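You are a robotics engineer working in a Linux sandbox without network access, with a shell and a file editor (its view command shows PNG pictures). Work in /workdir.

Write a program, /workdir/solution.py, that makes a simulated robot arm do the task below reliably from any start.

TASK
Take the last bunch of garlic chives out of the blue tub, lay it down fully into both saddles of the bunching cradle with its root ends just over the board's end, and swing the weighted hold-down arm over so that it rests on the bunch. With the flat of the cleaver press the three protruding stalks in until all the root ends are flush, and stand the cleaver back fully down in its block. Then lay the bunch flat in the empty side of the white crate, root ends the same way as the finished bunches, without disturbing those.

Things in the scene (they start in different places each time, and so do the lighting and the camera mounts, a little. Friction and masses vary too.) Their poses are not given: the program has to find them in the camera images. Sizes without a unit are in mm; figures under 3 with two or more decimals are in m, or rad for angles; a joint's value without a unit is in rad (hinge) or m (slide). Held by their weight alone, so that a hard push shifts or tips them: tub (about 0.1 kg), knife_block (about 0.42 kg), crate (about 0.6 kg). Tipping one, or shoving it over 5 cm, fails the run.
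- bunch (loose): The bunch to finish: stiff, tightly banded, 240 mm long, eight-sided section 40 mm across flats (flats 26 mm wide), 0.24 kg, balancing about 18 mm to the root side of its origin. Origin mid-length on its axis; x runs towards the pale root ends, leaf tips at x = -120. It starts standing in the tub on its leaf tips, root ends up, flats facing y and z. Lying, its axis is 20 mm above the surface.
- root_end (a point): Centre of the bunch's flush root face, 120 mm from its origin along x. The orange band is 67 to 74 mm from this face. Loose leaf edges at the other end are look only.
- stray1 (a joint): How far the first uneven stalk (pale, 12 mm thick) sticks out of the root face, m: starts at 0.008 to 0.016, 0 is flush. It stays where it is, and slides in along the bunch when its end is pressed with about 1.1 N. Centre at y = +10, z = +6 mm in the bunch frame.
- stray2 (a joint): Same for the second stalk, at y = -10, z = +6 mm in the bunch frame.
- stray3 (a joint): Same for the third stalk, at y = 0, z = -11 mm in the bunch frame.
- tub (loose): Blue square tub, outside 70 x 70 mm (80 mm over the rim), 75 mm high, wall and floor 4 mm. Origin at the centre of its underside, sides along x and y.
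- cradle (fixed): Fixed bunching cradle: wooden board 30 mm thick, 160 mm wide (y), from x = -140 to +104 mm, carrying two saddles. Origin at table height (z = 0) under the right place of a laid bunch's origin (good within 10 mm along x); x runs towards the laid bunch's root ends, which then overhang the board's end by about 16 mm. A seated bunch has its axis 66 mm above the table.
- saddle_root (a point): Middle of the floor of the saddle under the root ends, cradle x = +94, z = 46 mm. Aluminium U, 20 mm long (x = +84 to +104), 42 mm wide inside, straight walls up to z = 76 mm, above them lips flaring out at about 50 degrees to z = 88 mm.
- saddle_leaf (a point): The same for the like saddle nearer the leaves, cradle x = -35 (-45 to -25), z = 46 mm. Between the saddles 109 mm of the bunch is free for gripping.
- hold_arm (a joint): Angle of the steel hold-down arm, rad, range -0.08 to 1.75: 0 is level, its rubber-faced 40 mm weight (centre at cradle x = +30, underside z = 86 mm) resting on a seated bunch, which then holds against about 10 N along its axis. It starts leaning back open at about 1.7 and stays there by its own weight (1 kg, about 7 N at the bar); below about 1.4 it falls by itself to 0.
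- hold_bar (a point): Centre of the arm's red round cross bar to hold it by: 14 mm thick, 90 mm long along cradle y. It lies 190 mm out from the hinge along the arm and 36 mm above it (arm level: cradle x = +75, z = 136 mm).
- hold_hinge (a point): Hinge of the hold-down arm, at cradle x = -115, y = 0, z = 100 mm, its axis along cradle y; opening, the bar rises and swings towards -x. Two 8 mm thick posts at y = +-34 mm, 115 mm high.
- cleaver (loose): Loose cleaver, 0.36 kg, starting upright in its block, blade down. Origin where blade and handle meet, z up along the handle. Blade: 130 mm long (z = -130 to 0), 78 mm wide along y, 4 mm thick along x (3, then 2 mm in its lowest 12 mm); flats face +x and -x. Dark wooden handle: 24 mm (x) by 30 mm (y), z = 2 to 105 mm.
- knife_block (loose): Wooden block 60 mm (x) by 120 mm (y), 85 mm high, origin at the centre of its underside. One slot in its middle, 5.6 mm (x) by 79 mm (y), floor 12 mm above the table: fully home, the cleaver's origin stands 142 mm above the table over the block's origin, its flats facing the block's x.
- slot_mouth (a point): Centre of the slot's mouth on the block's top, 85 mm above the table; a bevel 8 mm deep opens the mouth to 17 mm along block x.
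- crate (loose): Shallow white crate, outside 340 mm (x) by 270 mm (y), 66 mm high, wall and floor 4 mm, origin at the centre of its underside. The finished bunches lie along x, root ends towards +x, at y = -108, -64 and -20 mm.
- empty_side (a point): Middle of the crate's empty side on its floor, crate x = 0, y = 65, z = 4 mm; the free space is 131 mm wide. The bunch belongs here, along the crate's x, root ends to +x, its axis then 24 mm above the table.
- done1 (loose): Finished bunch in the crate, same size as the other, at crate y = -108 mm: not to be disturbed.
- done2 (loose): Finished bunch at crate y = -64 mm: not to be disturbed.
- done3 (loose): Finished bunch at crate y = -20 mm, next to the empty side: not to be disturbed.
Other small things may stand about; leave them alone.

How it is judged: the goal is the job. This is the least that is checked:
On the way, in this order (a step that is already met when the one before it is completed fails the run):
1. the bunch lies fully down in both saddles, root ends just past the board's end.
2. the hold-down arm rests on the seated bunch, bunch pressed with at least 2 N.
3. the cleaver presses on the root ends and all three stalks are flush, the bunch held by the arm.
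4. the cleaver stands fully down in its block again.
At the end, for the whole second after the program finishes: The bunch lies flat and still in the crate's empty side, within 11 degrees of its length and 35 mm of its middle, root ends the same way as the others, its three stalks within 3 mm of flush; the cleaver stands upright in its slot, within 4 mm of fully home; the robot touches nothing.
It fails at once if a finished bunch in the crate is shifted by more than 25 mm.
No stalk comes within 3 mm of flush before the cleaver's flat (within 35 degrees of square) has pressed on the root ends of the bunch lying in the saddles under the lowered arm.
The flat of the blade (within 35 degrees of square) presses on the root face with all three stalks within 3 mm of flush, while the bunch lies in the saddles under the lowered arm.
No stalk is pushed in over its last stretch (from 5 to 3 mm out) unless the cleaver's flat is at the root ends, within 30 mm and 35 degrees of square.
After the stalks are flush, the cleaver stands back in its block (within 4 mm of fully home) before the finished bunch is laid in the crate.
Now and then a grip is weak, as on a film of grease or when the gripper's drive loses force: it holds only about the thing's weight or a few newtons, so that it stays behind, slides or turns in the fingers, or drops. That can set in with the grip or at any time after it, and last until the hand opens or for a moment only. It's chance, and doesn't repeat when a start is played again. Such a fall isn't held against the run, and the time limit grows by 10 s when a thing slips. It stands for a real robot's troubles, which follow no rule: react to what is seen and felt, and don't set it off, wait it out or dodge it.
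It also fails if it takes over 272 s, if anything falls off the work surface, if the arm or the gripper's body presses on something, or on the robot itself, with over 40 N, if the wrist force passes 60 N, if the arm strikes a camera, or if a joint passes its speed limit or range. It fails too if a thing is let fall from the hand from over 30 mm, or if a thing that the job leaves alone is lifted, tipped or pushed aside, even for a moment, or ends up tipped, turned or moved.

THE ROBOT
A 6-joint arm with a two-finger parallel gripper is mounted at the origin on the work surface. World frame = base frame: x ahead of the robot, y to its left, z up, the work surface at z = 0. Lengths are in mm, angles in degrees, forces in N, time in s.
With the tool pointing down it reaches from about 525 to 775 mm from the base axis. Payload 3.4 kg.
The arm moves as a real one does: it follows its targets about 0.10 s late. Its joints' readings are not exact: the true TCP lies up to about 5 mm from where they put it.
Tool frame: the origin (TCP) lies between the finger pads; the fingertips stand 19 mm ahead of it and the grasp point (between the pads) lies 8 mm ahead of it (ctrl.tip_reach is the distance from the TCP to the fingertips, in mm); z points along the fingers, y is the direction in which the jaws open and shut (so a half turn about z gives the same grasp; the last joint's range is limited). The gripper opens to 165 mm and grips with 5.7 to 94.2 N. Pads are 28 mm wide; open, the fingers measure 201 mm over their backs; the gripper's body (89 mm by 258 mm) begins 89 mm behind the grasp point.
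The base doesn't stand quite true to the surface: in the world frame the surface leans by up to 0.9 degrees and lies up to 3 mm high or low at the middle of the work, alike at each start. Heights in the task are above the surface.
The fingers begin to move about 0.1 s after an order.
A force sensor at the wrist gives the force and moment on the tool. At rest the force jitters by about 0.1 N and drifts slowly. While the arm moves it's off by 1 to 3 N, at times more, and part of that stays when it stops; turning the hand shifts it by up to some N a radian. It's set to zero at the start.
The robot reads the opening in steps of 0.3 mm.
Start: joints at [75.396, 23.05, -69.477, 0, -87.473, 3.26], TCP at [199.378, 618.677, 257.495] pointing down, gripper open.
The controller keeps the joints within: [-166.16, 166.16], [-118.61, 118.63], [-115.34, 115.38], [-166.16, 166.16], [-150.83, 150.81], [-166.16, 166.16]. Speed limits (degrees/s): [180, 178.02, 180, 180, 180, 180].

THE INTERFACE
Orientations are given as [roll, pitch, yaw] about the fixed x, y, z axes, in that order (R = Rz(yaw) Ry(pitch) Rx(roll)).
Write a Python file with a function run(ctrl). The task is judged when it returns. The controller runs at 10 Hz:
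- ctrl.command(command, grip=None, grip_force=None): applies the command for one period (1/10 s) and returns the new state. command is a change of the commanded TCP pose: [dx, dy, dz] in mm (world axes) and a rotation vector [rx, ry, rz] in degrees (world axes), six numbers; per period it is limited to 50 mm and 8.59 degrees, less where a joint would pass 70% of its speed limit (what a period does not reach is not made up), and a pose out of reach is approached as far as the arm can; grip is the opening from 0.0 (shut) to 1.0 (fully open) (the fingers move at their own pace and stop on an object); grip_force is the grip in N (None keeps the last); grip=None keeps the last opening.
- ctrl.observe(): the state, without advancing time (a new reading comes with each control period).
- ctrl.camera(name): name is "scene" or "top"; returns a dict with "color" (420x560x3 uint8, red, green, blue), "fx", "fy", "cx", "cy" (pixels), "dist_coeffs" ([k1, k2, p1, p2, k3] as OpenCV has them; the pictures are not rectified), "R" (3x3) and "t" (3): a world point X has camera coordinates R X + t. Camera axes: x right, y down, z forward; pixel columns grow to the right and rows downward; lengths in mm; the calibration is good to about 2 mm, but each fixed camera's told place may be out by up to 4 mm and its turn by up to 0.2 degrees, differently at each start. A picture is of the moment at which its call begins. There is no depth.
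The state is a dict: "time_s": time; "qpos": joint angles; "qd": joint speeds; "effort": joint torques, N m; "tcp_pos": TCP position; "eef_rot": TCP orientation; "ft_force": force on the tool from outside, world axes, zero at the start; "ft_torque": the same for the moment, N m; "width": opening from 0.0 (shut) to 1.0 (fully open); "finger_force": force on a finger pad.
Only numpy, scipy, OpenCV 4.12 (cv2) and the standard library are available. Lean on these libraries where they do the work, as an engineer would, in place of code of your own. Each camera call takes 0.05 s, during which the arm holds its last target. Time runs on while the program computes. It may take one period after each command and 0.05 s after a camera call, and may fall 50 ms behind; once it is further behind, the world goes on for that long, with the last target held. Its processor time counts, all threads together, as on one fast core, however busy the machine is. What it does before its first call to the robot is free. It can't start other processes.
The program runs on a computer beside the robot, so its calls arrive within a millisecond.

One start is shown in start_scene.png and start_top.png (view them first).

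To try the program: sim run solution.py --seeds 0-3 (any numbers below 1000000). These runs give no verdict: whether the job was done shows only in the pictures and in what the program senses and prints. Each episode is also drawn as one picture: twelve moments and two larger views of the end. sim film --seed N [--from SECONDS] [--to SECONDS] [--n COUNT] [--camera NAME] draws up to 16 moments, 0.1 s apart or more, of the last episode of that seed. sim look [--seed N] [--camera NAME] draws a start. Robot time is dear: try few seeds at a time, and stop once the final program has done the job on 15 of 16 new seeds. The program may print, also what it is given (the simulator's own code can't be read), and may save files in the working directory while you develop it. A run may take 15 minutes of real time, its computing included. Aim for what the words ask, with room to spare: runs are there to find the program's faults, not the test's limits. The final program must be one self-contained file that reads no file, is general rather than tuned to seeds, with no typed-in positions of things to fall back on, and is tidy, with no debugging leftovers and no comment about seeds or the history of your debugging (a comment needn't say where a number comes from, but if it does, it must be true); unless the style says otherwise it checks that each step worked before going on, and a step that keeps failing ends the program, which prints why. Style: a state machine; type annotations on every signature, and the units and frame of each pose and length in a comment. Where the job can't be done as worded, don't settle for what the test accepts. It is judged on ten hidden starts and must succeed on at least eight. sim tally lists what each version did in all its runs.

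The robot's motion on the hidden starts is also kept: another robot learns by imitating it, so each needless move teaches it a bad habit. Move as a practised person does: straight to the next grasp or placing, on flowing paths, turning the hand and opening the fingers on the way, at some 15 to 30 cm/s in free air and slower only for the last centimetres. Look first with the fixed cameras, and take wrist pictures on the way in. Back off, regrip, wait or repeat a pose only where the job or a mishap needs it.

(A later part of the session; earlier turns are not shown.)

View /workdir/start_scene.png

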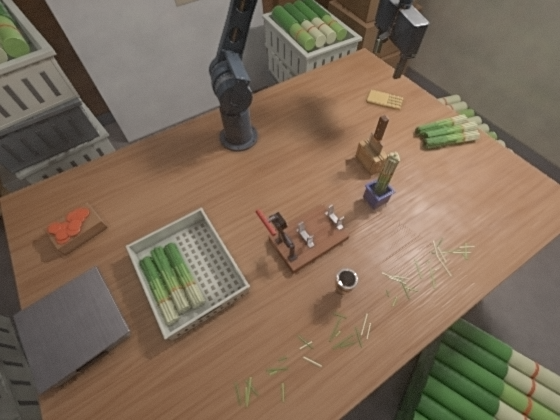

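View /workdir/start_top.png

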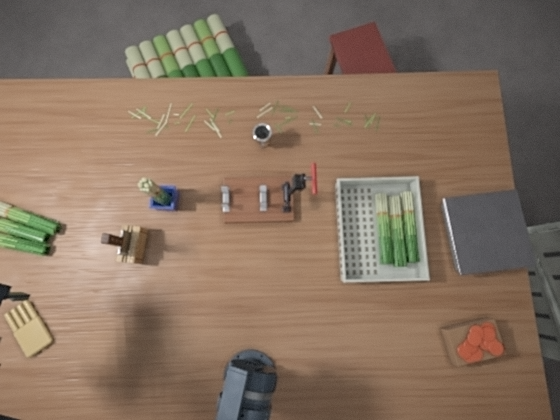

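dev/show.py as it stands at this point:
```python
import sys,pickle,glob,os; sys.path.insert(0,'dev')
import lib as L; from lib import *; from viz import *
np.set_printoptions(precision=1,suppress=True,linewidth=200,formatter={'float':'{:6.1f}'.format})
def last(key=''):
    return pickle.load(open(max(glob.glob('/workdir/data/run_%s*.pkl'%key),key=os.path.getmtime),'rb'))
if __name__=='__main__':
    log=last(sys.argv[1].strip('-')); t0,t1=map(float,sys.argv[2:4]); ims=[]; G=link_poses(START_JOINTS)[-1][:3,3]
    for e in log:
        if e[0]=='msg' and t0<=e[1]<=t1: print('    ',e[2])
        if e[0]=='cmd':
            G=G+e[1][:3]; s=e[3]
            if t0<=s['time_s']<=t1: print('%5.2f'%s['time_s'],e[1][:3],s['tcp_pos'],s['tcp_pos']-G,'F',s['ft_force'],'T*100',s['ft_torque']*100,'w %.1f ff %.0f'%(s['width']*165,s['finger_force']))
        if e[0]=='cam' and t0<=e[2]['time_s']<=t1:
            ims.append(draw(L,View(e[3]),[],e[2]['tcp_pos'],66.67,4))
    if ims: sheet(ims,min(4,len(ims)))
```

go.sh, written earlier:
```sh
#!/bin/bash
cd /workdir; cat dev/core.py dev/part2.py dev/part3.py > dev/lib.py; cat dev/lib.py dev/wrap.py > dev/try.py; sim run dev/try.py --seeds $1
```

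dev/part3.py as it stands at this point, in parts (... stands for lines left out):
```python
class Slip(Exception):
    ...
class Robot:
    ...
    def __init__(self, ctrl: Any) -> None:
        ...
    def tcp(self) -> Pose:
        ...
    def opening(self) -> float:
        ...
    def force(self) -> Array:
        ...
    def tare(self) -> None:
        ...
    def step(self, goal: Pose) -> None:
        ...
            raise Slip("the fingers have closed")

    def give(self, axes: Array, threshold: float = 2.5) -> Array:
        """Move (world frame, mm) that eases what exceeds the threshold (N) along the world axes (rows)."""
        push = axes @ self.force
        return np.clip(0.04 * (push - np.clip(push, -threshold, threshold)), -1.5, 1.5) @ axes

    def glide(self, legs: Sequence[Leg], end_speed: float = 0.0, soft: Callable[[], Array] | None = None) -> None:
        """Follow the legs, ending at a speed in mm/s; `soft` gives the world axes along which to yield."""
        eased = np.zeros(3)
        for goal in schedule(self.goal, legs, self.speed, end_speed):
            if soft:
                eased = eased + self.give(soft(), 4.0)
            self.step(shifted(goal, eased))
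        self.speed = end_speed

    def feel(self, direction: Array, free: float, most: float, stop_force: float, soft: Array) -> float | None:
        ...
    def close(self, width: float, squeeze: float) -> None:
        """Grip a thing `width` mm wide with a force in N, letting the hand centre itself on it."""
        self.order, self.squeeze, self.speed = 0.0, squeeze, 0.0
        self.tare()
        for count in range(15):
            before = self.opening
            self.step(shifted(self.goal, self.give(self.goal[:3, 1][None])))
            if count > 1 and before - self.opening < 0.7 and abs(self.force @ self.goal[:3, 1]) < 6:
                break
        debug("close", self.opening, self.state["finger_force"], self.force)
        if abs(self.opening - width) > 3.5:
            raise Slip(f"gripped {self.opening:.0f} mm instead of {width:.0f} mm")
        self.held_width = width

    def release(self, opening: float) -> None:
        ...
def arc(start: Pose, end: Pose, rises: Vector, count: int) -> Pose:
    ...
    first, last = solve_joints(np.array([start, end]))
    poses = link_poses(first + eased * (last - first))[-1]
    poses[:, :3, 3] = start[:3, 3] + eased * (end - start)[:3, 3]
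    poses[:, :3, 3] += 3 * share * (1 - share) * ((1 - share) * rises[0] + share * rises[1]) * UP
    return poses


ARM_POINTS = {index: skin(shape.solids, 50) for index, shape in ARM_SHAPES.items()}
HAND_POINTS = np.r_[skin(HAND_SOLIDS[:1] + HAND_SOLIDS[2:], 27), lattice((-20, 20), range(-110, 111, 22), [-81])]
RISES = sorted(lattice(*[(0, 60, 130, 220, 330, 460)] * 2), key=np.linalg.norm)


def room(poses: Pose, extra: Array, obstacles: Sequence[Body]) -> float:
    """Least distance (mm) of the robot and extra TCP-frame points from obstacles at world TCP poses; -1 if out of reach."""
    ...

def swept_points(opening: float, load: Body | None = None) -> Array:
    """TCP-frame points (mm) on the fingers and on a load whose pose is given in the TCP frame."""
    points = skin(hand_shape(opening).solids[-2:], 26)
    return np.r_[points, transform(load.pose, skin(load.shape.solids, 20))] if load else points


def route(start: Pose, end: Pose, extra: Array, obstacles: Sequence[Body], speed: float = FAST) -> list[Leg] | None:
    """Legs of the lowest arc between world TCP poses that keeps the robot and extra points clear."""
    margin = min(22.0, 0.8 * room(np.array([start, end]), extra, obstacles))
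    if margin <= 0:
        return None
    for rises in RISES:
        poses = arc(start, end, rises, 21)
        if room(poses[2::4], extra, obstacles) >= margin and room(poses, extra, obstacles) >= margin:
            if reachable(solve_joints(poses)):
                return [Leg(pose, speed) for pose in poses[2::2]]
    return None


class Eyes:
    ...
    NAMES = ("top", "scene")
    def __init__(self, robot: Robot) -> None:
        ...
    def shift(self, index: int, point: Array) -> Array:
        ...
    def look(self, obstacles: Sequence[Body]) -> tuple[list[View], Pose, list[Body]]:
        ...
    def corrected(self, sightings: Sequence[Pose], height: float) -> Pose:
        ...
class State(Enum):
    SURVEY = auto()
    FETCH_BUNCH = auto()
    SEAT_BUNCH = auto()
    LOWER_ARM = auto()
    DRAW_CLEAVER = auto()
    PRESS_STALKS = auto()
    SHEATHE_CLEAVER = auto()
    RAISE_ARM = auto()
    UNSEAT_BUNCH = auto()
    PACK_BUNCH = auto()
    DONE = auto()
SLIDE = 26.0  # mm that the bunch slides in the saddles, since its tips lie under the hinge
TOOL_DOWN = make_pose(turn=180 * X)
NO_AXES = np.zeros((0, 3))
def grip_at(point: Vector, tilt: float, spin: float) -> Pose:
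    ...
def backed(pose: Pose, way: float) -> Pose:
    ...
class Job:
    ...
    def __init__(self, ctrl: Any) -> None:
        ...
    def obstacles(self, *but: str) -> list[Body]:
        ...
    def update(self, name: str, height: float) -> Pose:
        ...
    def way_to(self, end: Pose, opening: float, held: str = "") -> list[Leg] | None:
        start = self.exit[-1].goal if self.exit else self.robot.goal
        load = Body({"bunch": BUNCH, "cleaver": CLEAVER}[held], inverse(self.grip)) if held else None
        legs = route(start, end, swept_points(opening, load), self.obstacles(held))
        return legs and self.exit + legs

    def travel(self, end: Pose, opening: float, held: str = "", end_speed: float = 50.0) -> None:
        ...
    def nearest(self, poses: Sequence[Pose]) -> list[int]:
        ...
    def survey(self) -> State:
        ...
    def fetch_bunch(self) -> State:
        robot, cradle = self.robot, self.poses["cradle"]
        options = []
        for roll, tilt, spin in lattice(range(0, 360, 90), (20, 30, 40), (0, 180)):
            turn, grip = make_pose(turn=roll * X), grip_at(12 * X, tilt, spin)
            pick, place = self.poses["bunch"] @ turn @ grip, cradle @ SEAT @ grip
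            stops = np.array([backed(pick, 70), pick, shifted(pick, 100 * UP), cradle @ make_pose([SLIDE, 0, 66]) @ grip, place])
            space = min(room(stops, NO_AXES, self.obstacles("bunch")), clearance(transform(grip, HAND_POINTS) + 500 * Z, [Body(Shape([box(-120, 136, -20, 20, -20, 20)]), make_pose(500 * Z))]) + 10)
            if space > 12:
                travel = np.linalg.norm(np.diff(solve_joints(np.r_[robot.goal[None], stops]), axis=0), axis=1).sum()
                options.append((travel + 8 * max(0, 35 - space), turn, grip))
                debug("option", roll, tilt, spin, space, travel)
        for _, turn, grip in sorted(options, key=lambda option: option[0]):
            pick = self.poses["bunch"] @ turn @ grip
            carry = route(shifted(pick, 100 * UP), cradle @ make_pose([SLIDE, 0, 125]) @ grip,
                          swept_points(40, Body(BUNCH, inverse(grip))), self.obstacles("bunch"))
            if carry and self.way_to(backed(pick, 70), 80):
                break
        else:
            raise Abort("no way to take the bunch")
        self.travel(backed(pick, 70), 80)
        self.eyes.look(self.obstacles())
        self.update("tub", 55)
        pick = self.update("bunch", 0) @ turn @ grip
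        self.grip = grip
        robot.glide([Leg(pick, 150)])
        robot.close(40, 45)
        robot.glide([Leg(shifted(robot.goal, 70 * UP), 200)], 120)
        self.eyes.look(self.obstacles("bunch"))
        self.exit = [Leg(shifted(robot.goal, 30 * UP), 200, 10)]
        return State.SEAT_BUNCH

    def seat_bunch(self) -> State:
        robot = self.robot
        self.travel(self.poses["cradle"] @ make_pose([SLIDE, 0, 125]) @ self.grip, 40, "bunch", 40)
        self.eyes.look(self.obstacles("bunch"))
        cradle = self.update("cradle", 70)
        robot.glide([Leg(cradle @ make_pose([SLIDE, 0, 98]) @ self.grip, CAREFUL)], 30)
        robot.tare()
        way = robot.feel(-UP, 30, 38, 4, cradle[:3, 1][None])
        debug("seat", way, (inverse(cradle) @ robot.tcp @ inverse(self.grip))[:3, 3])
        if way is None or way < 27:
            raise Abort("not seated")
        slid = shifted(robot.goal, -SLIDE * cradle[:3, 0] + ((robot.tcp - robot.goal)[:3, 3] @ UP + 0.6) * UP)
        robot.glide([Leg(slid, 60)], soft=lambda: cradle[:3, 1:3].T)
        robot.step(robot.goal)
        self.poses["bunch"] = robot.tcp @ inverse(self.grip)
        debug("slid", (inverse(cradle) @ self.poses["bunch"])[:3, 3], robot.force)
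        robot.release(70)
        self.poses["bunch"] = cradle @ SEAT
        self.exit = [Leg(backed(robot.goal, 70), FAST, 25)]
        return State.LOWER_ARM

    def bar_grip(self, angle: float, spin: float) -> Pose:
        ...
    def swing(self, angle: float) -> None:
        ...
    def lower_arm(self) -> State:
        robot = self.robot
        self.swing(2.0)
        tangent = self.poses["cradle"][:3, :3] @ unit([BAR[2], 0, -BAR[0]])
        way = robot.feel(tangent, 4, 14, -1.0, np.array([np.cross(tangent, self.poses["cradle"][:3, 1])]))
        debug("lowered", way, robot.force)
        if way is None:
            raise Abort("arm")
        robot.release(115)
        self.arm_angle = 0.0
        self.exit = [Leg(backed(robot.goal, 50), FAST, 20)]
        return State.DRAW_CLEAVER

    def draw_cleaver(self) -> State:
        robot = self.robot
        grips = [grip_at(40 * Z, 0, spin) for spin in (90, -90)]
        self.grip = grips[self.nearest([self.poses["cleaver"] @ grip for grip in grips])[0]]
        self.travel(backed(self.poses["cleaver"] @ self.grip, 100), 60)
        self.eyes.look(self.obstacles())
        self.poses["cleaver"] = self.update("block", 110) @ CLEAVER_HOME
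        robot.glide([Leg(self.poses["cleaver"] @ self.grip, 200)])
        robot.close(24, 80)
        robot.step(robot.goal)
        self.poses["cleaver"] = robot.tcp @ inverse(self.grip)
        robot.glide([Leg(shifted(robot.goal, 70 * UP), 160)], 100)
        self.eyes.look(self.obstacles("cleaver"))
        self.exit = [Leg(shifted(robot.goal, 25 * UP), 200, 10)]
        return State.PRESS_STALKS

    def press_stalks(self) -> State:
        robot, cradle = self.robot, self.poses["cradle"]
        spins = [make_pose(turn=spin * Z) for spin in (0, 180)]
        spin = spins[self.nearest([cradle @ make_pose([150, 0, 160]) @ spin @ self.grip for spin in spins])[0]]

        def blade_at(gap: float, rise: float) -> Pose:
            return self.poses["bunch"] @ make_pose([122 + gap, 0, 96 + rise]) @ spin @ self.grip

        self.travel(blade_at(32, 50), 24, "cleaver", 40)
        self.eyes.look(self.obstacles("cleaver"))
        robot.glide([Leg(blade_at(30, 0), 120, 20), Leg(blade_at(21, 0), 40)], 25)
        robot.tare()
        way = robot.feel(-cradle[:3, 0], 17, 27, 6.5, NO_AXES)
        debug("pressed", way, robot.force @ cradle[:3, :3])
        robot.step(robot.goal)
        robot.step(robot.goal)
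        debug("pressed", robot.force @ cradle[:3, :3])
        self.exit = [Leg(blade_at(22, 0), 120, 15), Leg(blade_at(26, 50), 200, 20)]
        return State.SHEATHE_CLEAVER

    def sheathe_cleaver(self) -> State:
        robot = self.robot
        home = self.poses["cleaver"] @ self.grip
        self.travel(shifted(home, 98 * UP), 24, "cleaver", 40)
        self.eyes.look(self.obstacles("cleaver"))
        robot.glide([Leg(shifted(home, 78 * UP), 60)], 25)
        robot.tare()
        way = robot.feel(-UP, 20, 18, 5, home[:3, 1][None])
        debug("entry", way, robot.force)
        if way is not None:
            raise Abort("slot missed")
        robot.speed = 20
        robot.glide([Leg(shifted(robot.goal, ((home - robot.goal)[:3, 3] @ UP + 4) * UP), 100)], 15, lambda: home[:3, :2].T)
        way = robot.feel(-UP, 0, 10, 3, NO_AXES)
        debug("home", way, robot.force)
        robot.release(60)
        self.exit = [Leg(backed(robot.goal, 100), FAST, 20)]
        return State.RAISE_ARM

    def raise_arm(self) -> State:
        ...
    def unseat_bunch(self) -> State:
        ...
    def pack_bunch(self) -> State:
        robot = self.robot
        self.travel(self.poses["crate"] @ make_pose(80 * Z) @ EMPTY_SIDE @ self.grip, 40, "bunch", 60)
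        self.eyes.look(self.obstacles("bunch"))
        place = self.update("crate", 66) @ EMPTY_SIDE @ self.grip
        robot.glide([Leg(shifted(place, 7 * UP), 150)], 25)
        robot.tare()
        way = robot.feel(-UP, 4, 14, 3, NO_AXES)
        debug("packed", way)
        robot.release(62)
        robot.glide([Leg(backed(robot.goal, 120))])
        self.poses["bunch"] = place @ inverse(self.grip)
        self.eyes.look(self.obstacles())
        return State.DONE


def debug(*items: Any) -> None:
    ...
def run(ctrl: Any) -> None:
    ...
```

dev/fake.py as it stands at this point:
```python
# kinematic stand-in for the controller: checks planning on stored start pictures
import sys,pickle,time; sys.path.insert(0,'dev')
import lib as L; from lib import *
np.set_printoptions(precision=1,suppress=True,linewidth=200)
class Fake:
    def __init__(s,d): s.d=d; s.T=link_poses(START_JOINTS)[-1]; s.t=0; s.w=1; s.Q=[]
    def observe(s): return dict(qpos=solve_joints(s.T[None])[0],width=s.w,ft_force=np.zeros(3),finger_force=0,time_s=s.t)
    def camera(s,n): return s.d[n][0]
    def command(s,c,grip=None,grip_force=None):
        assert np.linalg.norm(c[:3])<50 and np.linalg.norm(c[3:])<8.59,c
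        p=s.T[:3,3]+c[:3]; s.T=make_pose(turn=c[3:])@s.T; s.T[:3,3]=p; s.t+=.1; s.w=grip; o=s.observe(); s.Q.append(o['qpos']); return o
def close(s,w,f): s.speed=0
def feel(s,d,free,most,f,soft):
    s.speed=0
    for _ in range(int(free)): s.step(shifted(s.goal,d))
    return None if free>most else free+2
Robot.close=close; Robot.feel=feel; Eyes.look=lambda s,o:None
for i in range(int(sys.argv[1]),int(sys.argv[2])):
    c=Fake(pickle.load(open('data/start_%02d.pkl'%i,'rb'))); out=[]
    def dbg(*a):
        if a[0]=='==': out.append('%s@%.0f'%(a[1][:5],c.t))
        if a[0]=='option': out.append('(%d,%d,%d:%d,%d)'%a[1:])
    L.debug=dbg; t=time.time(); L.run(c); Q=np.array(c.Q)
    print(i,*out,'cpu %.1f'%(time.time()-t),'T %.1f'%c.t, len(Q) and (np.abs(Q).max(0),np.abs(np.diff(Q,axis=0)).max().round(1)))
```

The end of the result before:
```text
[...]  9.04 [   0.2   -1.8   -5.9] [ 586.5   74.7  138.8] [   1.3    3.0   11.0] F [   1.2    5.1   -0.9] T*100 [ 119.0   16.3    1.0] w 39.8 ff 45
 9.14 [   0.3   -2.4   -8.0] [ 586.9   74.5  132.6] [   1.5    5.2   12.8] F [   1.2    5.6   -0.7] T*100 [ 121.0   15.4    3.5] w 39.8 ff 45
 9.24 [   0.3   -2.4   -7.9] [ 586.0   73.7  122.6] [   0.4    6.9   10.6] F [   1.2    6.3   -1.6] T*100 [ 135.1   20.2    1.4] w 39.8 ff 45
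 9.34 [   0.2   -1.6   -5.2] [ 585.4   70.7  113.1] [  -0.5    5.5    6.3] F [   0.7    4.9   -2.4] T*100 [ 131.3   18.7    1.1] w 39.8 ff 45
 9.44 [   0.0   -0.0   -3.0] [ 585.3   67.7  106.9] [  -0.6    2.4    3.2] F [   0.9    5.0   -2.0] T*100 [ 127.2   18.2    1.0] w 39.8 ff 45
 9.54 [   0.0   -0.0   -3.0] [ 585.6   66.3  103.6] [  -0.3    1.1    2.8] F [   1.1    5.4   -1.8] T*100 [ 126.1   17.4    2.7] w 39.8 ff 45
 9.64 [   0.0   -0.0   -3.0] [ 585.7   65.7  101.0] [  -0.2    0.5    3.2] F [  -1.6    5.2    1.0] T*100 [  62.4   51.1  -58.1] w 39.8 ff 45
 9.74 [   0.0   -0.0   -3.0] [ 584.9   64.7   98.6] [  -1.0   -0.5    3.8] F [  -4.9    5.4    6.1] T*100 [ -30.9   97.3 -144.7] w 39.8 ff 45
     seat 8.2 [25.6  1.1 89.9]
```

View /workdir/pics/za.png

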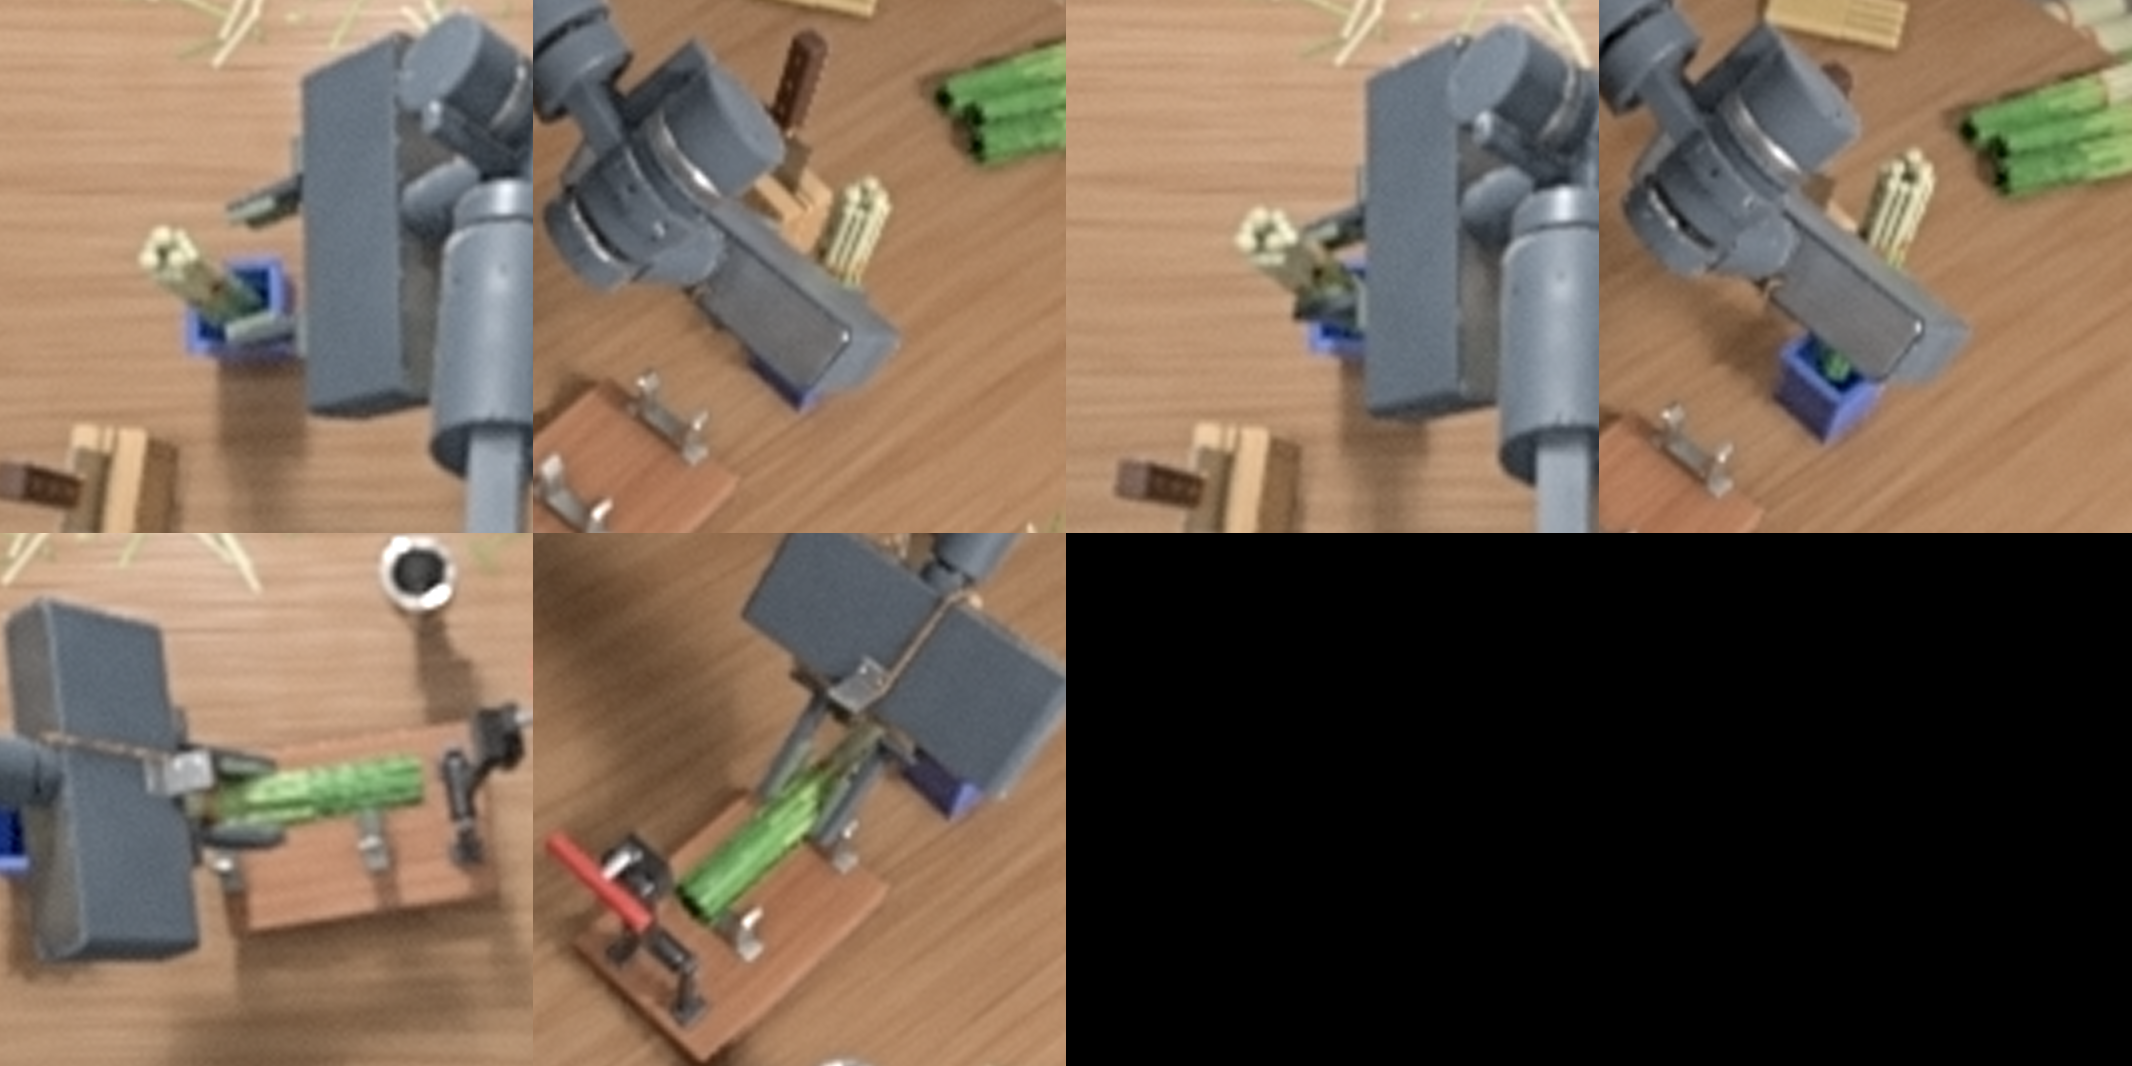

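```bash
cd /workdir; python3 - <<'E'
s=open('dev/part3.py').read()
a=s.index('    def give(');b=s.index('    def glide(')
s=s[:a]+'''    def give(self, axes: Array, threshold: float = 1.5, gain: float = 0.09) -> Array:
        """Move (world frame, mm) that eases the force beyond a threshold (N) along world axes; gain in mm/N."""
        push = axes @ self.force
        return np.clip(gain * (push - np.clip(push, -threshold, threshold)), -1.5, 1.5) @ axes

'''+s[b:]
s=s.replace("self.give(soft(), 4.0)","self.give(soft(), 4.0, 0.04)")
a=s.index('    def feel(');b=s.index('    def close(')
s=s[:a]+'''    def feel(self, direction: Array, expected: float, slack: float, stop_force: float, soft: Array) -> float:
        """Creep along a world direction until pushed back with stop_force (N) about `expected` mm on.

        The hand yields along the `soft` world axes, and so works its way past a touch that comes more than
        `slack` mm early. It gives up `slack` mm late. Returns by how many mm it passed the expected place.
        """
        start, self.speed, blocked = self.goal, 0.0, 0
        while blocked < 12:
            beyond, push = (self.tcp - start)[:3, 3] @ direction - expected, -self.force @ direction
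            ordered = (self.goal - start)[:3, 3] @ direction - expected
            if push > stop_force and (beyond > -slack or not len(soft)) or ordered > slack + 4 or beyond > slack:
                break
            blocked += push > stop_force
            stride = np.clip(-0.4 * (ordered + 1), 1.0, 3.0) if push < stop_force else 0.05 * (stop_force + 3 - push)
            self.step(shifted(self.goal, stride * direction + self.give(soft)))
        return float((self.tcp - start)[:3, 3] @ direction - expected)

'''+s[b:]
s=s.replace("self.step(shifted(self.goal, self.give(self.goal[:3, 1][None])))","self.step(shifted(self.goal, self.give(self.goal[:3, 1][None], 3.0)))")
a=s.index('def arc(');b=s.index('ARM_POINTS =')
s=s[:a]+'''def arc(start: Pose, end: Pose, handles: Array, count: int) -> Pose:
    """World TCP poses on a cubic curve that leaves its start and its end along the handles (2 x 3, mm)."""
    share = np.linspace(0, 1, count)[:, None]
    eased = share * share * (3 - 2 * share)
    first, last = solve_joints(np.array([start, end]))
    poses = link_poses(first + eased * (last - first))[-1]
    poses[:, :3, 3] = start[:3, 3] + eased * (end - start)[:3, 3]
    poses[:, :3, 3] += 3 * share * (1 - share) * ((1 - share) * handles[0] + share * handles[1])
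    return poses


'''+s[b:]
s=s.replace("obstacles: Sequence[Body], speed: float = FAST) -> list[Leg] | None:","obstacles: Sequence[Body], loaded: bool) -> list[Leg] | None:")
s=s.replace('''    for rises in RISES:
        poses = arc(start, end, rises, 21)''','''    away = min(55.0, 0.3 * distance(start, end)) * (UP if loaded else -np.array([start[:3, 2], end[:3, 2]]))
    for rises in RISES:
        poses = arc(start, end, away + rises[:, None] * UP, 25)''').replace("[Leg(pose, speed) for pose in poses[2::2]]","[Leg(pose) for pose in poses[1:]]")
s=s.replace("self.obstacles(held))\n","self.obstacles(held), bool(held))\n").replace('''inverse(grip))), self.obstacles("bunch"))''','''inverse(grip))), self.obstacles("bunch"), True)''')
s=s.replace('''        for roll, tilt, spin in lattice(range(0, 360, 90), (20, 30, 40), (0, 180)):
            turn, grip = make_pose(turn=roll * X), grip_at(12 * X, tilt, spin)''','''        for roll, tilt, spin in lattice(range(0, 360, 90), (12, 20, 27, 34, 41), (0, 180)):
            turn, grip = make_pose(turn=roll * X), grip_at((30 - 0.4 * tilt) * X, tilt, spin)''')
s=s.replace("robot.feel(-UP, 30, 38, 4, cradle[:3, 1][None])","robot.feel(-UP, 32, 6, 4, cradle[:3, 1][None])").replace("if way is None or way < 27:","if abs(way) > 6:")
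s=s.replace("robot.feel(tangent, 4, 14, -1.0,","robot.feel(tangent, 6.7, 7, -1.0,").replace('''        if way is None:
            raise Abort("arm")''','''        if abs(way) > 7:
            raise Abort("arm")''')
s=s.replace("robot.feel(-cradle[:3, 0], 17, 27, 6.5, NO_AXES)","robot.feel(-cradle[:3, 0], 21, 6, 6.5, NO_AXES)")
s=s.replace("robot.feel(-UP, 20, 18, 5, home[:3, 1][None])","robot.feel(-UP, 18, 0, 5, NO_AXES)").replace("if way is not None:","if way < -1:")
s=s.replace("robot.feel(-UP, 0, 10, 3, NO_AXES)","robot.feel(-UP, 4, 5, 3, NO_AXES)").replace("robot.feel(-UP, 4, 14, 3, NO_AXES)","robot.feel(-UP, 7, 6, 3, NO_AXES)")
s=s.replace("robot.glide([Leg(shifted(robot.goal, 70 * UP), 160)], 100)","robot.glide([Leg(shifted(robot.goal, 76 * UP), 70)], 70)").replace("shifted(robot.goal, 25 * UP), 200, 10","shifted(robot.goal, 19 * UP), 200, 10")
open('dev/part3.py','w').write(s)
s=open('dev/fake.py').read()
s=s.replace("return None if free>most else free+2","return 0.0")
open('dev/fake.py','w').write(s)
E
dev/go.sh 1; python3 dev/fake.py 8 9
```

```text
seed 1: stopped at 19.66 s: the force at the wrist passed 60 N (19.66 s, 1.72 s of it while the program computed)
  peaks (forces smoothed over 0.04 s; joint_speed as a share of its limit): {'wrist_N': 60.82, 'joint_speed': 0.33}
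  printed:
      0.0 == SURVEY
      0.0 == FETCH_BUNCH
      6.2 close 39.8 45.0 [-0.5 -0.3  0.3]
      6.8 == SEAT_BUNCH
     11.5 seat 0.8 [25.4  2.6 65.2]
     12.2 slid [ 2.8  2.6 65. ] [1.8 3.3 7.4]
     12.4 == LOWER_ARM
     16.2 close 89.5 35.0 [-2.6  1.4  3. ]
     16.2 bar offset [ 0.   1.8 -0. ]
     18.2 swung [-1.7  1.  -2.2] [-0.1 -0.6 -4.8]
     18.9 lowered -0.3 [1.2 1.3 5.2]
     19.1 == DRAW_CLEAVER
    log 68751
seed 1 drawn, picture: /workdir/pics/film_27_1.png
1 run
Stopped in FETCH_BUNCH: no way to take the bunch
8 SURVE@0 FETCH@0 cpu 1.4 T 0.0 0
```

```bash
cd /workdir; python3 dev/show.py - 9.3 20; sim film --seed 1 --from 17.5 --to 19.7 --n 8
```

```text
 9.32 [   0.2   -1.7   -5.9] [ 585.5   77.9  138.5] [   0.8    2.4   10.2] F [   0.7    4.7   -0.7] T*100 [ 103.3   16.6   -0.5] w 39.8 ff 45
 9.43 [   0.3   -2.2   -8.0] [ 586.2   78.0  132.9] [   1.2    4.7   12.5] F [   1.2    5.0   -1.1] T*100 [ 105.9   12.2    2.7] w 39.8 ff 45
 9.53 [   0.3   -2.2   -7.9] [ 585.5   77.5  123.0] [   0.2    6.4   10.5] F [   0.5    5.3   -2.1] T*100 [ 115.0   18.3    0.7] w 39.8 ff 45
 9.62 [   0.2   -1.5   -5.2] [ 584.9   75.1  113.5] [  -0.6    5.5    6.3] F [   0.9    4.4   -1.9] T*100 [ 115.2   17.6    1.4] w 39.8 ff 45
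 9.72 [   0.0   -0.0   -3.0] [ 584.8   72.2  107.3] [  -0.7    2.6    3.1] F [   1.4    4.2   -2.5] T*100 [ 111.2   15.7    0.2] w 39.8 ff 45
 9.82 [   0.0   -0.0   -3.0] [ 585.2   70.8  104.0] [  -0.4    1.2    2.8] F [   1.3    4.7   -1.7] T*100 [ 109.9   15.5    1.2] w 39.8 ff 45
 9.93 [   0.0   -0.0   -3.0] [ 585.5   70.3  101.3] [  -0.0    0.7    3.0] F [   0.0    4.9   -0.8] T*100 [  85.2   29.8  -21.7] w 39.8 ff 45
10.03 [   0.0   -0.0   -3.0] [ 584.8   69.2   98.8] [  -0.8   -0.3    3.5] F [  -4.3    4.8    4.3] T*100 [ -11.7   95.8 -113.6] w 39.8 ff 45
10.12 [  -0.3   -0.0   -0.0] [ 584.1   68.6   96.5] [  -1.2   -1.0    1.3] F [  -6.4    4.9    6.7] T*100 [ -54.5  127.9 -154.5] w 39.8 ff 45
10.22 [  -0.5   -0.1    0.1] [ 584.0   68.4   96.0] [  -0.8   -1.1    0.7] F [  -5.0    5.7    7.2] T*100 [ -47.9   99.6 -129.8] w 39.8 ff 45
10.32 [  -0.4   -0.1    0.1] [ 583.9   68.3   95.4] [  -0.6   -1.1    0.0] F [  -3.5    4.1   -1.9] T*100 [ 134.9  124.2 -106.3] w 39.8 ff 45
10.43 [  -0.2   -0.0   -3.0] [ 583.5   68.4   94.0] [  -0.7   -1.0    1.6] F [  -3.1    3.9   -0.6] T*100 [  78.8   97.4  -94.5] w 39.8 ff 45
10.53 [  -0.2   -0.0   -3.0] [ 583.5   68.6   92.2] [  -0.5   -0.7    2.8] F [  -3.8    3.6   -0.6] T*100 [  73.5  107.0 -106.5] w 39.8 ff 45
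10.62 [  -0.3   -0.1   -3.0] [ 583.4   68.9   89.0] [  -0.3   -0.4    2.6] F [  -2.5    3.7   -1.6] T*100 [  77.9   94.7  -92.8] w 39.8 ff 45
10.72 [  -0.2   -0.0   -3.0] [ 583.4   69.2   85.8] [  -0.2   -0.1    2.4] F [  -2.4    3.9   -1.4] T*100 [  83.2   76.9  -73.7] w 39.8 ff 45
10.82 [  -0.1   -0.0   -2.9] [ 583.4   68.9   83.0] [  -0.1   -0.3    2.5] F [  -3.2    4.7   -0.8] T*100 [  83.6   89.3  -87.6] w 39.8 ff 45
10.93 [  -0.2   -0.0   -1.7] [ 583.4   68.8   80.4] [   0.1   -0.4    1.6] F [  -2.4    4.1   -1.2] T*100 [  84.4   82.0  -80.3] w 39.8 ff 45
11.03 [  -0.2   -0.0   -1.0] [ 583.3   68.7   78.6] [   0.2   -0.4    0.9] F [  -2.2    4.2   -1.3] T*100 [  88.5   73.0  -70.7] w 39.8 ff 45
11.12 [  -0.1   -0.0   -1.0] [ 583.3   68.7   77.7] [   0.4   -0.4    0.9] F [  -1.7    4.4   -1.4] T*100 [  89.5   67.8  -64.8] w 39.8 ff 45
11.22 [  -0.1   -0.0   -1.0] [ 583.3   68.7   76.8] [   0.5   -0.4    1.0] F [  -1.5    4.3   -1.3] T*100 [  91.5   61.5  -57.1] w 39.8 ff 45
11.32 [  -0.1   -0.0   -1.0] [ 583.3   68.7   75.9] [   0.5   -0.4    1.1] F [  -0.9    4.5   -1.4] T*100 [  94.6   52.1  -47.0] w 39.8 ff 45
11.43 [  -0.0   -0.0   -1.0] [ 583.3   68.7   74.9] [   0.5   -0.4    1.1] F [  -0.3    4.4   -1.7] T*100 [  98.1   43.6  -35.1] w 39.8 ff 45
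11.53 [   0.0   -0.0   -1.0] [ 583.3   68.5   74.4] [   0.6   -0.5    1.7] F [  -2.0    5.6    5.1] T*100 [  78.6   60.4  -54.9] w 39.8 ff 45
     seat 0.8 [25.4  2.6 65.2]
11.62 [   0.4   -2.7    0.4] [ 583.4   68.5   74.4] [   0.3    2.1    1.2] F [  -4.8    5.4    9.1] T*100 [  40.1  105.3 -100.8] w 39.8 ff 45
11.72 [   0.6   -4.8    0.7] [ 583.5   67.7   74.2] [  -0.2    6.1    0.3] F [  -7.0    9.7   19.7] T*100 [  18.2  110.4 -143.1] w 39.8 ff 45
11.82 [   0.6   -5.4    1.2] [ 584.1   63.5   74.2] [  -0.2    7.4   -0.9] F [  -7.5   11.3   25.6] T*100 [ -42.7  104.2 -152.8] w 39.8 ff 45
11.93 [   0.6   -5.4    1.4] [ 584.7   58.5   74.2] [  -0.2    7.7   -2.3] F [  -5.6    9.9   20.2] T*100 [   4.7   87.0 -119.9] w 39.8 ff 45
12.03 [   0.6   -4.8    1.2] [ 585.4   53.4   74.3] [  -0.2    7.5   -3.4] F [  -1.6    8.5   12.8] T*100 [  62.3   37.4  -77.4] w 39.8 ff 45
12.12 [   0.4   -2.7    0.7] [ 586.1   48.9   74.4] [   0.2    5.6   -4.0] F [   1.4    7.9    7.0] T*100 [ 107.0  -10.2  -41.9] w 39.8 ff 45
12.22 [   0.0    0.0    0.0] [ 586.4   46.1   74.3] [   0.5    2.8   -4.0] F [   2.7    7.7    5.5] T*100 [ 124.4  -38.0  -21.2] w 39.8 ff 45
     slid [ 2.8  2.6 65. ] [1.8 3.3 7.4]
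12.32 [   0.0    0.0    0.0] [ 586.5   45.3   74.6] [   0.6    2.1   -3.8] F [   6.2    7.4   -0.3] T*100 [ 160.3  -86.8    3.2] w 39.8 ff 45
12.43 [   0.0    0.0    0.0] [ 585.9   44.2   75.1] [  -0.0    0.9   -3.3] F [   1.1    4.7    1.3] T*100 [  77.1   10.0    1.0] w 56.0 ff 0
     == LOWER_ARM
12.53 [  -0.3    1.8    2.7] [ 586.1   44.0   76.4] [   0.5   -1.1   -4.6] F [   1.0    5.0    1.4] T*100 [  79.5    9.6    1.2] w 68.4 ff 0
12.62 [  -0.7    4.5    6.7] [ 586.1   43.8   79.1] [   1.2   -5.8   -8.6] F [   1.7    5.2    0.8] T*100 [  82.6    5.4    6.1] w 85.9 ff 0
12.72 [  -1.2    7.8   11.6] [ 583.6   43.1   86.1] [  -0.1  -14.3  -13.2] F [   0.7    2.5    0.9] T*100 [  67.9   10.8   -1.2] w 110.9 ff 0
12.82 [  -1.7   10.9   16.2] [ 582.7   52.0   98.6] [   0.6  -16.4  -17.0] F [   1.0    4.1    0.8] T*100 [  76.6   10.0    0.2] w 118.9 ff 0
12.93 [  -1.6   10.5   15.6] [ 582.3   64.0  115.3] [   1.8  -14.9  -15.9] F [   2.3    4.9    2.3] T*100 [  75.9    8.4    2.2] w 120.0 ff 0
13.03 [  -0.8    5.4   12.0] [ 581.4   74.5  131.0] [   1.7   -9.7  -12.2] F [   0.5    5.5    1.9] T*100 [  78.1    9.3    1.6] w 120.0 ff 0
13.12 [   0.3   -2.2   12.8] [ 580.2   80.7  143.5] [   0.2   -1.4  -12.5] F [   1.3    6.2    1.4] T*100 [  82.6   10.3    0.3] w 120.0 ff 0
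13.22 [   1.1   -8.2   16.0] [ 579.3   83.4  156.3] [  -1.8    9.5  -15.7] F [   1.8    6.0    0.7] T*100 [  89.6   11.5   -0.1] w 120.0 ff 0
13.32 [   1.9  -13.6   18.5] [ 580.2   77.3  172.1] [  -2.8   17.0  -18.5] F [   1.5    6.3   -0.1] T*100 [  82.0    6.2   -0.1] w 120.0 ff 0
13.43 [   2.4  -16.6   18.7] [ 582.3   64.4  190.4] [  -3.1   20.7  -18.9] F [   1.5    4.2    0.0] T*100 [  73.3    2.3   -0.2] w 120.0 ff 0
13.53 [   2.5  -17.6   17.7] [ 585.0   48.0  209.2] [  -2.9   21.9  -17.7] F [   1.5    4.0   -0.4] T*100 [  63.9   -2.7   -0.1] w 120.0 ff 0
13.62 [   2.6  -18.4   16.9] [ 587.7   30.2  227.1] [  -2.8   22.5  -16.7] F [   2.1    3.5    0.9] T*100 [  56.8   -5.9   -1.1] w 120.0 ff 0
13.72 [   2.7  -18.9   16.3] [ 590.4   11.7  244.1] [  -2.8   23.0  -16.0] F [   1.9    3.1   -0.1] T*100 [  52.5   -9.1   -0.6] w 120.0 ff 0
13.82 [   2.8  -19.5   15.6] [ 593.2   -7.3  260.3] [  -2.8   23.4  -15.4] F [   2.9    2.9   -1.0] T*100 [  45.7  -10.3   -1.2] w 120.0 ff 0
13.93 [   2.7  -18.7   14.1] [ 596.1  -26.5  275.7] [  -2.6   22.9  -14.1] F [   1.9    3.1    0.7] T*100 [  37.0  -11.7   -1.4] w 120.0 ff 0
14.03 [   2.2  -15.0   10.7] [ 599.0  -45.1  289.8] [  -1.9   19.4  -10.7] F [   1.6    1.7    0.2] T*100 [  26.7  -11.6   -0.4] w 120.0 ff 0
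14.12 [   1.6  -10.9    7.4] [ 601.3  -60.4  300.8] [  -1.2   14.9   -7.1] F [   2.1    1.9    0.5] T*100 [  20.2  -10.5   -0.7] w 120.0 ff 0
14.22 [   1.0   -7.0    4.5] [ 602.8  -71.6  308.9] [  -0.7   10.8   -3.6] F [   1.4    1.6    1.8] T*100 [  17.5  -10.2   -1.7] w 120.0 ff 0
14.32 [   1.2   -8.1    5.1] [ 603.8  -79.4  314.3] [  -0.9   11.0   -3.2] F [   1.4    2.9    0.4] T*100 [  23.8   -8.8   -2.5] w 120.0 ff 0
14.43 [   1.8  -12.6    7.5] [ 604.7  -88.3  320.4] [  -1.8   14.7   -4.6] F [   1.9    3.0   -0.6] T*100 [  25.5   -8.0   -2.3] w 120.0 ff 0
14.53 [   2.4  -16.1    8.4] [ 606.4 -100.7  329.1] [  -2.5   18.4   -4.2] F [   1.3    3.6   -0.3] T*100 [  21.5   -7.3   -2.5] w 120.0 ff 0
14.62 [   2.0  -13.5    5.7] [ 608.6 -116.2  338.7] [  -2.2   16.4   -0.3] F [   2.0    2.5    1.0] T*100 [   8.4   -4.8   -2.8] w 120.0 ff 0
14.72 [   1.5  -10.5    2.9] [ 610.6 -130.3  345.0] [  -1.8   12.8    3.1] F [   1.3    1.5    0.6] T*100 [   2.9   -3.6   -2.6] w 120.0 ff 0
14.82 [   1.0   -6.9    0.3] [ 611.6 -140.9  347.9] [  -1.8    9.0    5.7] F [   1.9    1.2    0.6] T*100 [   0.3   -2.2   -2.1] w 120.0 ff 0
14.93 [   0.9   -5.9   -2.6] [ 611.2 -148.2  347.1] [  -3.1    7.6    7.5] F [   1.6    1.5    0.5] T*100 [   1.8   -2.0   -1.7] w 120.0 ff 0
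15.03 [   0.4   -2.5   -6.3] [ 612.8 -154.2  344.0] [  -1.9    4.1   10.6] F [   1.7    0.8    0.2] T*100 [  -2.6   -0.9   -2.7] w 120.0 ff 0
     fix top [ 611.9 -153.1  464. ] [-3.  0.] 3.1 33
     fix scene [ 613.2 -155.7  462.1] [1.5 0.7] 3.1 79
       corrected [592.7  23.8] [ 0.3 -2. ]
15.22 [   0.1   -0.0   -7.6] [ 615.3 -158.3  335.2] [   0.4    0.1    9.5] F [   1.4    1.9    0.4] T*100 [   1.2    1.8   -2.5] w 120.0 ff 0
15.32 [   0.1   -0.0  -12.9] [ 615.8 -158.3  326.1] [   0.9    0.2   13.3] F [   1.8    1.7    0.3] T*100 [   0.9   -0.1   -1.6] w 120.0 ff 0
15.43 [   0.1   -0.0  -13.4] [ 615.5 -158.2  311.7] [   0.5    0.2   12.2] F [   1.7    1.1    1.2] T*100 [   0.8   -0.0   -2.1] w 120.0 ff 0
15.53 [   0.1   -0.0   -8.0] [ 614.9 -158.1  297.4] [  -0.2    0.4    6.0] F [   1.1    2.5   -0.5] T*100 [   2.2    0.4   -1.4] w 120.0 ff 0
15.62 [   0.0   -0.0   -3.1] [ 614.5 -158.0  288.8] [  -0.6    0.5    0.5] F [   1.1    1.9   -0.8] T*100 [   1.4    0.5   -2.8] w 120.0 ff 0
15.72 [   0.0    0.0    0.0] [ 614.7 -158.0  285.8] [  -0.4    0.5   -2.5] F [   1.5    1.9   -0.5] T*100 [   2.5   -0.6   -1.8] w 120.0 ff 0
15.82 [   0.0    0.0    0.0] [ 615.0 -158.1  285.7] [  -0.1    0.4   -2.6] F [   1.5    2.2   -0.2] T*100 [   2.0    1.0   -2.4] w 103.8 ff 0
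15.93 [   0.0    0.0    0.0] [ 611.2 -158.7  285.3] [  -3.9   -0.3   -3.1] F [ -10.3    7.4    7.8] T*100 [ 136.4  300.1   28.4] w 89.5 ff 35
16.02 [  -0.7   -0.1   -0.0] [ 611.2 -158.7  285.3] [  -3.2   -0.1   -3.1] F [ -10.8    5.0    4.3] T*100 [  63.4  309.5   18.5] w 89.5 ff 35
16.12 [  -0.7   -0.1   -0.0] [ 611.2 -158.7  285.3] [  -2.5   -0.0   -3.1] F [  -6.6    4.0    2.6] T*100 [  32.5  272.9   17.3] w 89.5 ff 35
16.23 [  -0.4   -0.1   -0.0] [ 611.2 -158.7  285.3] [  -2.2    0.0   -3.1] F [  -1.5    3.4    2.2] T*100 [  -0.6  278.5   15.6] w 89.5 ff 35
     close 89.5 35.0 [-2.6  1.4  3. ]
     bar offset [ 0.   1.8 -0. ]
16.32 [  -0.4    2.8    0.9] [ 611.1 -158.7  285.3] [  -1.8   -2.8   -3.9] F [   1.4    3.0   -1.4] T*100 [ -20.7  316.4   -1.1] w 89.5 ff 35
16.43 [  -1.1    8.1    2.6] [ 611.1 -158.3  285.7] [  -0.7  -10.5   -6.1] F [   4.8    1.4  -10.0] T*100 [ -27.7  189.9   81.5] w 89.5 ff 35
16.52 [  -1.9   13.7    3.5] [ 610.2 -151.5  288.2] [   0.4  -17.5   -7.1] F [ -11.9   -2.0   -9.3] T*100 [-115.6  428.1  123.9] w 89.5 ff 35
16.62 [  -3.0   18.5    3.3] [ 608.5 -138.0  292.3] [   1.6  -22.5   -6.3] F [ -15.3   -2.9   -7.5] T*100 [-130.3  435.4   53.3] w 89.5 ff 35
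16.73 [  -3.2   19.3    1.4] [ 606.1 -120.1  296.0] [   2.4  -23.8   -3.9] F [ -14.7   -1.4   -7.4] T*100 [-123.7  408.2    6.7] w 89.5 ff 35
16.82 [  -3.1   19.3   -0.5] [ 603.4 -100.4  298.1] [   2.9  -23.4   -1.3] F [   0.0    0.7  -12.6] T*100 [ -69.3   48.7  -18.4] w 89.5 ff 35
16.93 [  -2.6   19.2   -2.8] [ 600.8  -80.4  298.1] [   2.9  -22.6    1.4] F [   1.9   -0.2   -9.1] T*100 [ -75.4   31.3  -23.9] w 89.5 ff 35
17.02 [  -2.6   18.9   -4.6] [ 598.3  -61.0  296.0] [   3.0  -22.0    3.9] F [   0.5    0.0   -6.7] T*100 [ -75.8   46.4  -17.0] w 89.5 ff 35
17.12 [  -2.5   18.3   -6.4] [ 595.9  -41.9  291.9] [   3.0  -21.3    6.2] F [  -0.4    0.4   -5.5] T*100 [ -69.9   56.9  -11.8] w 89.5 ff 35
17.23 [  -2.3   17.6   -8.2] [ 593.6  -23.5  285.9] [   3.0  -20.4    8.4] F [  -0.7    0.9   -5.3] T*100 [ -58.4   63.5  -12.8] w 89.5 ff 35
17.32 [  -2.2   16.7   -9.9] [ 591.3   -5.5  278.0] [   3.0  -19.3   10.3] F [  -1.2    0.1   -4.6] T*100 [ -51.8   63.9  -14.5] w 89.5 ff 35
17.43 [  -2.0   15.6  -11.6] [ 589.1   12.3  267.7] [   2.8  -17.0   11.6] F [  -1.1    0.3   -5.3] T*100 [ -51.6   37.8  -38.1] w 89.5 ff 35
17.52 [  -1.9   14.4  -13.1] [ 587.1   29.1  255.4] [   2.6  -14.6   12.4] F [   2.3   -0.3   -7.2] T*100 [ -84.6  -12.6  -47.0] w 89.5 ff 35
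17.62 [  -1.6   12.9  -14.6] [ 585.3   43.9  242.1] [   2.5  -12.8   13.8] F [   8.8   -8.2  -15.4] T*100 [-273.9  -93.7  -30.8] w 89.5 ff 35
17.73 [  -1.3   11.1  -16.1] [ 583.9   55.6  229.4] [   2.4  -12.2   17.1] F [  13.1  -10.5  -17.2] T*100 [-365.6  -91.2  -13.9] w 89.5 ff 35
17.82 [  -0.9    9.3  -17.2] [ 582.7   66.2  215.5] [   2.0  -10.9   20.4] F [   7.9   -8.9  -12.2] T*100 [-292.1  -56.5   -4.0] w 89.5 ff 35
17.93 [  -0.8    7.7  -17.9] [ 581.6   76.2  199.4] [   1.7   -8.7   22.3] F [   3.8   -4.0   -7.8] T*100 [-180.5    1.7  -11.1] w 89.5 ff 35
18.02 [  -0.6    5.2  -15.4] [ 580.7   84.5  182.5] [   1.4   -5.7   20.7] F [   2.8   -1.5   -6.7] T*100 [-121.8   21.2  -15.4] w 89.5 ff 35
18.12 [  -0.3    2.8  -10.2] [ 580.1   90.2  167.3] [   1.1   -2.7   15.7] F [   2.5   -0.0   -5.7] T*100 [ -77.0   -0.0  -12.7] w 89.5 ff 35
18.23 [  -0.1    1.3   -4.7] [ 579.8   93.6  155.7] [   1.0   -0.6    8.8] F [   1.8    1.9   -5.6] T*100 [ -18.8  -56.4  -12.9] w 89.5 ff 35
     swung [-1.7  1.  -2.2] [-0.1 -0.6 -4.8]
18.32 [  -0.0    0.4   -2.2] [ 579.7   95.2  149.3] [   0.9    0.6    4.6] F [   1.6    3.7   -5.4] T*100 [  26.9  -83.5  -10.1] w 89.5 ff 35
18.43 [  -0.0    0.2   -1.3] [ 579.6   95.9  146.3] [   0.9    1.0    3.0] F [   0.5    6.0   -4.5] T*100 [  86.1  -81.7   -7.7] w 89.5 ff 35
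18.52 [  -0.0    0.3   -1.0] [ 579.6   96.2  144.6] [   0.9    0.9    2.2] F [   0.7    7.6   -4.0] T*100 [ 119.2  -85.7   -5.0] w 89.5 ff 35
18.62 [  -0.1    0.5   -0.9] [ 579.6   96.5  143.4] [   0.9    0.7    2.0] F [   1.8    5.8   -4.6] T*100 [  81.9  -87.9    0.2] w 89.5 ff 35
18.73 [  -0.0    0.3   -1.0] [ 579.6   96.7  142.3] [   0.9    0.6    1.9] F [   3.5    5.7   -4.4] T*100 [  79.4 -106.6   10.6] w 89.5 ff 35
18.82 [  -0.0    0.3   -1.0] [ 579.6   96.9  141.2] [   1.0    0.5    1.7] F [   4.9    6.3   -4.3] T*100 [  84.7 -126.1   20.0] w 89.5 ff 35
18.93 [  -0.0    0.3   -1.0] [ 579.6   96.9  140.9] [   1.0    0.3    2.4] F [   2.3    3.3    4.5] T*100 [  19.5  -79.2   28.6] w 89.5 ff 35
     lowered -0.3 [1.2 1.3 5.2]
19.02 [   0.0    0.0    0.0] [ 579.5   96.9  140.9] [   1.0    0.3    2.3] F [   1.3    2.0    9.1] T*100 [  -7.4  -52.6   43.1] w 89.5 ff 35
19.12 [   0.0    0.0    0.0] [ 578.2   96.6  138.9] [  -0.4   -0.0    0.4] F [   1.3    1.4   -0.3] T*100 [   0.7    1.1   -2.4] w 105.7 ff 0
     == DRAW_CLEAVER
19.23 [  -0.0    0.0    3.2] [ 577.7   96.5  138.1] [  -0.9   -0.2   -3.7] F [   1.8    1.8    0.5] T*100 [   2.1   -1.1   -2.1] w 113.9 ff 0
19.32 [  -0.1    0.0    8.7] [ 577.6   96.5  138.0] [  -0.8   -0.2  -12.4] F [   2.5    1.9   -0.2] T*100 [   3.6   -8.1   -2.9] w 98.6 ff 0
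19.43 [  -0.1    0.1   14.8] [ 579.6   96.0  143.0] [   1.3   -0.8  -22.3] F [  16.5   -7.9   -9.4] T*100 [-175.7 -398.7  -48.9] w 89.5 ff 35
19.52 [  -0.2    0.1   19.0] [ 579.8   93.3  155.1] [   1.7   -3.5  -29.3] F [  22.0  -23.9  -17.8] T*100 [-529.2 -531.2  -63.0] w 89.5 ff 35
19.62 [  -1.7    3.0   13.8] [ 580.2   88.8  171.6] [   3.7  -11.0  -26.5] F [  28.9  -45.8  -26.0] T*100 [-1036.0 -628.6  -56.0] w 89.5 ff 35
picture: /workdir/pics/part_0_1.png
```

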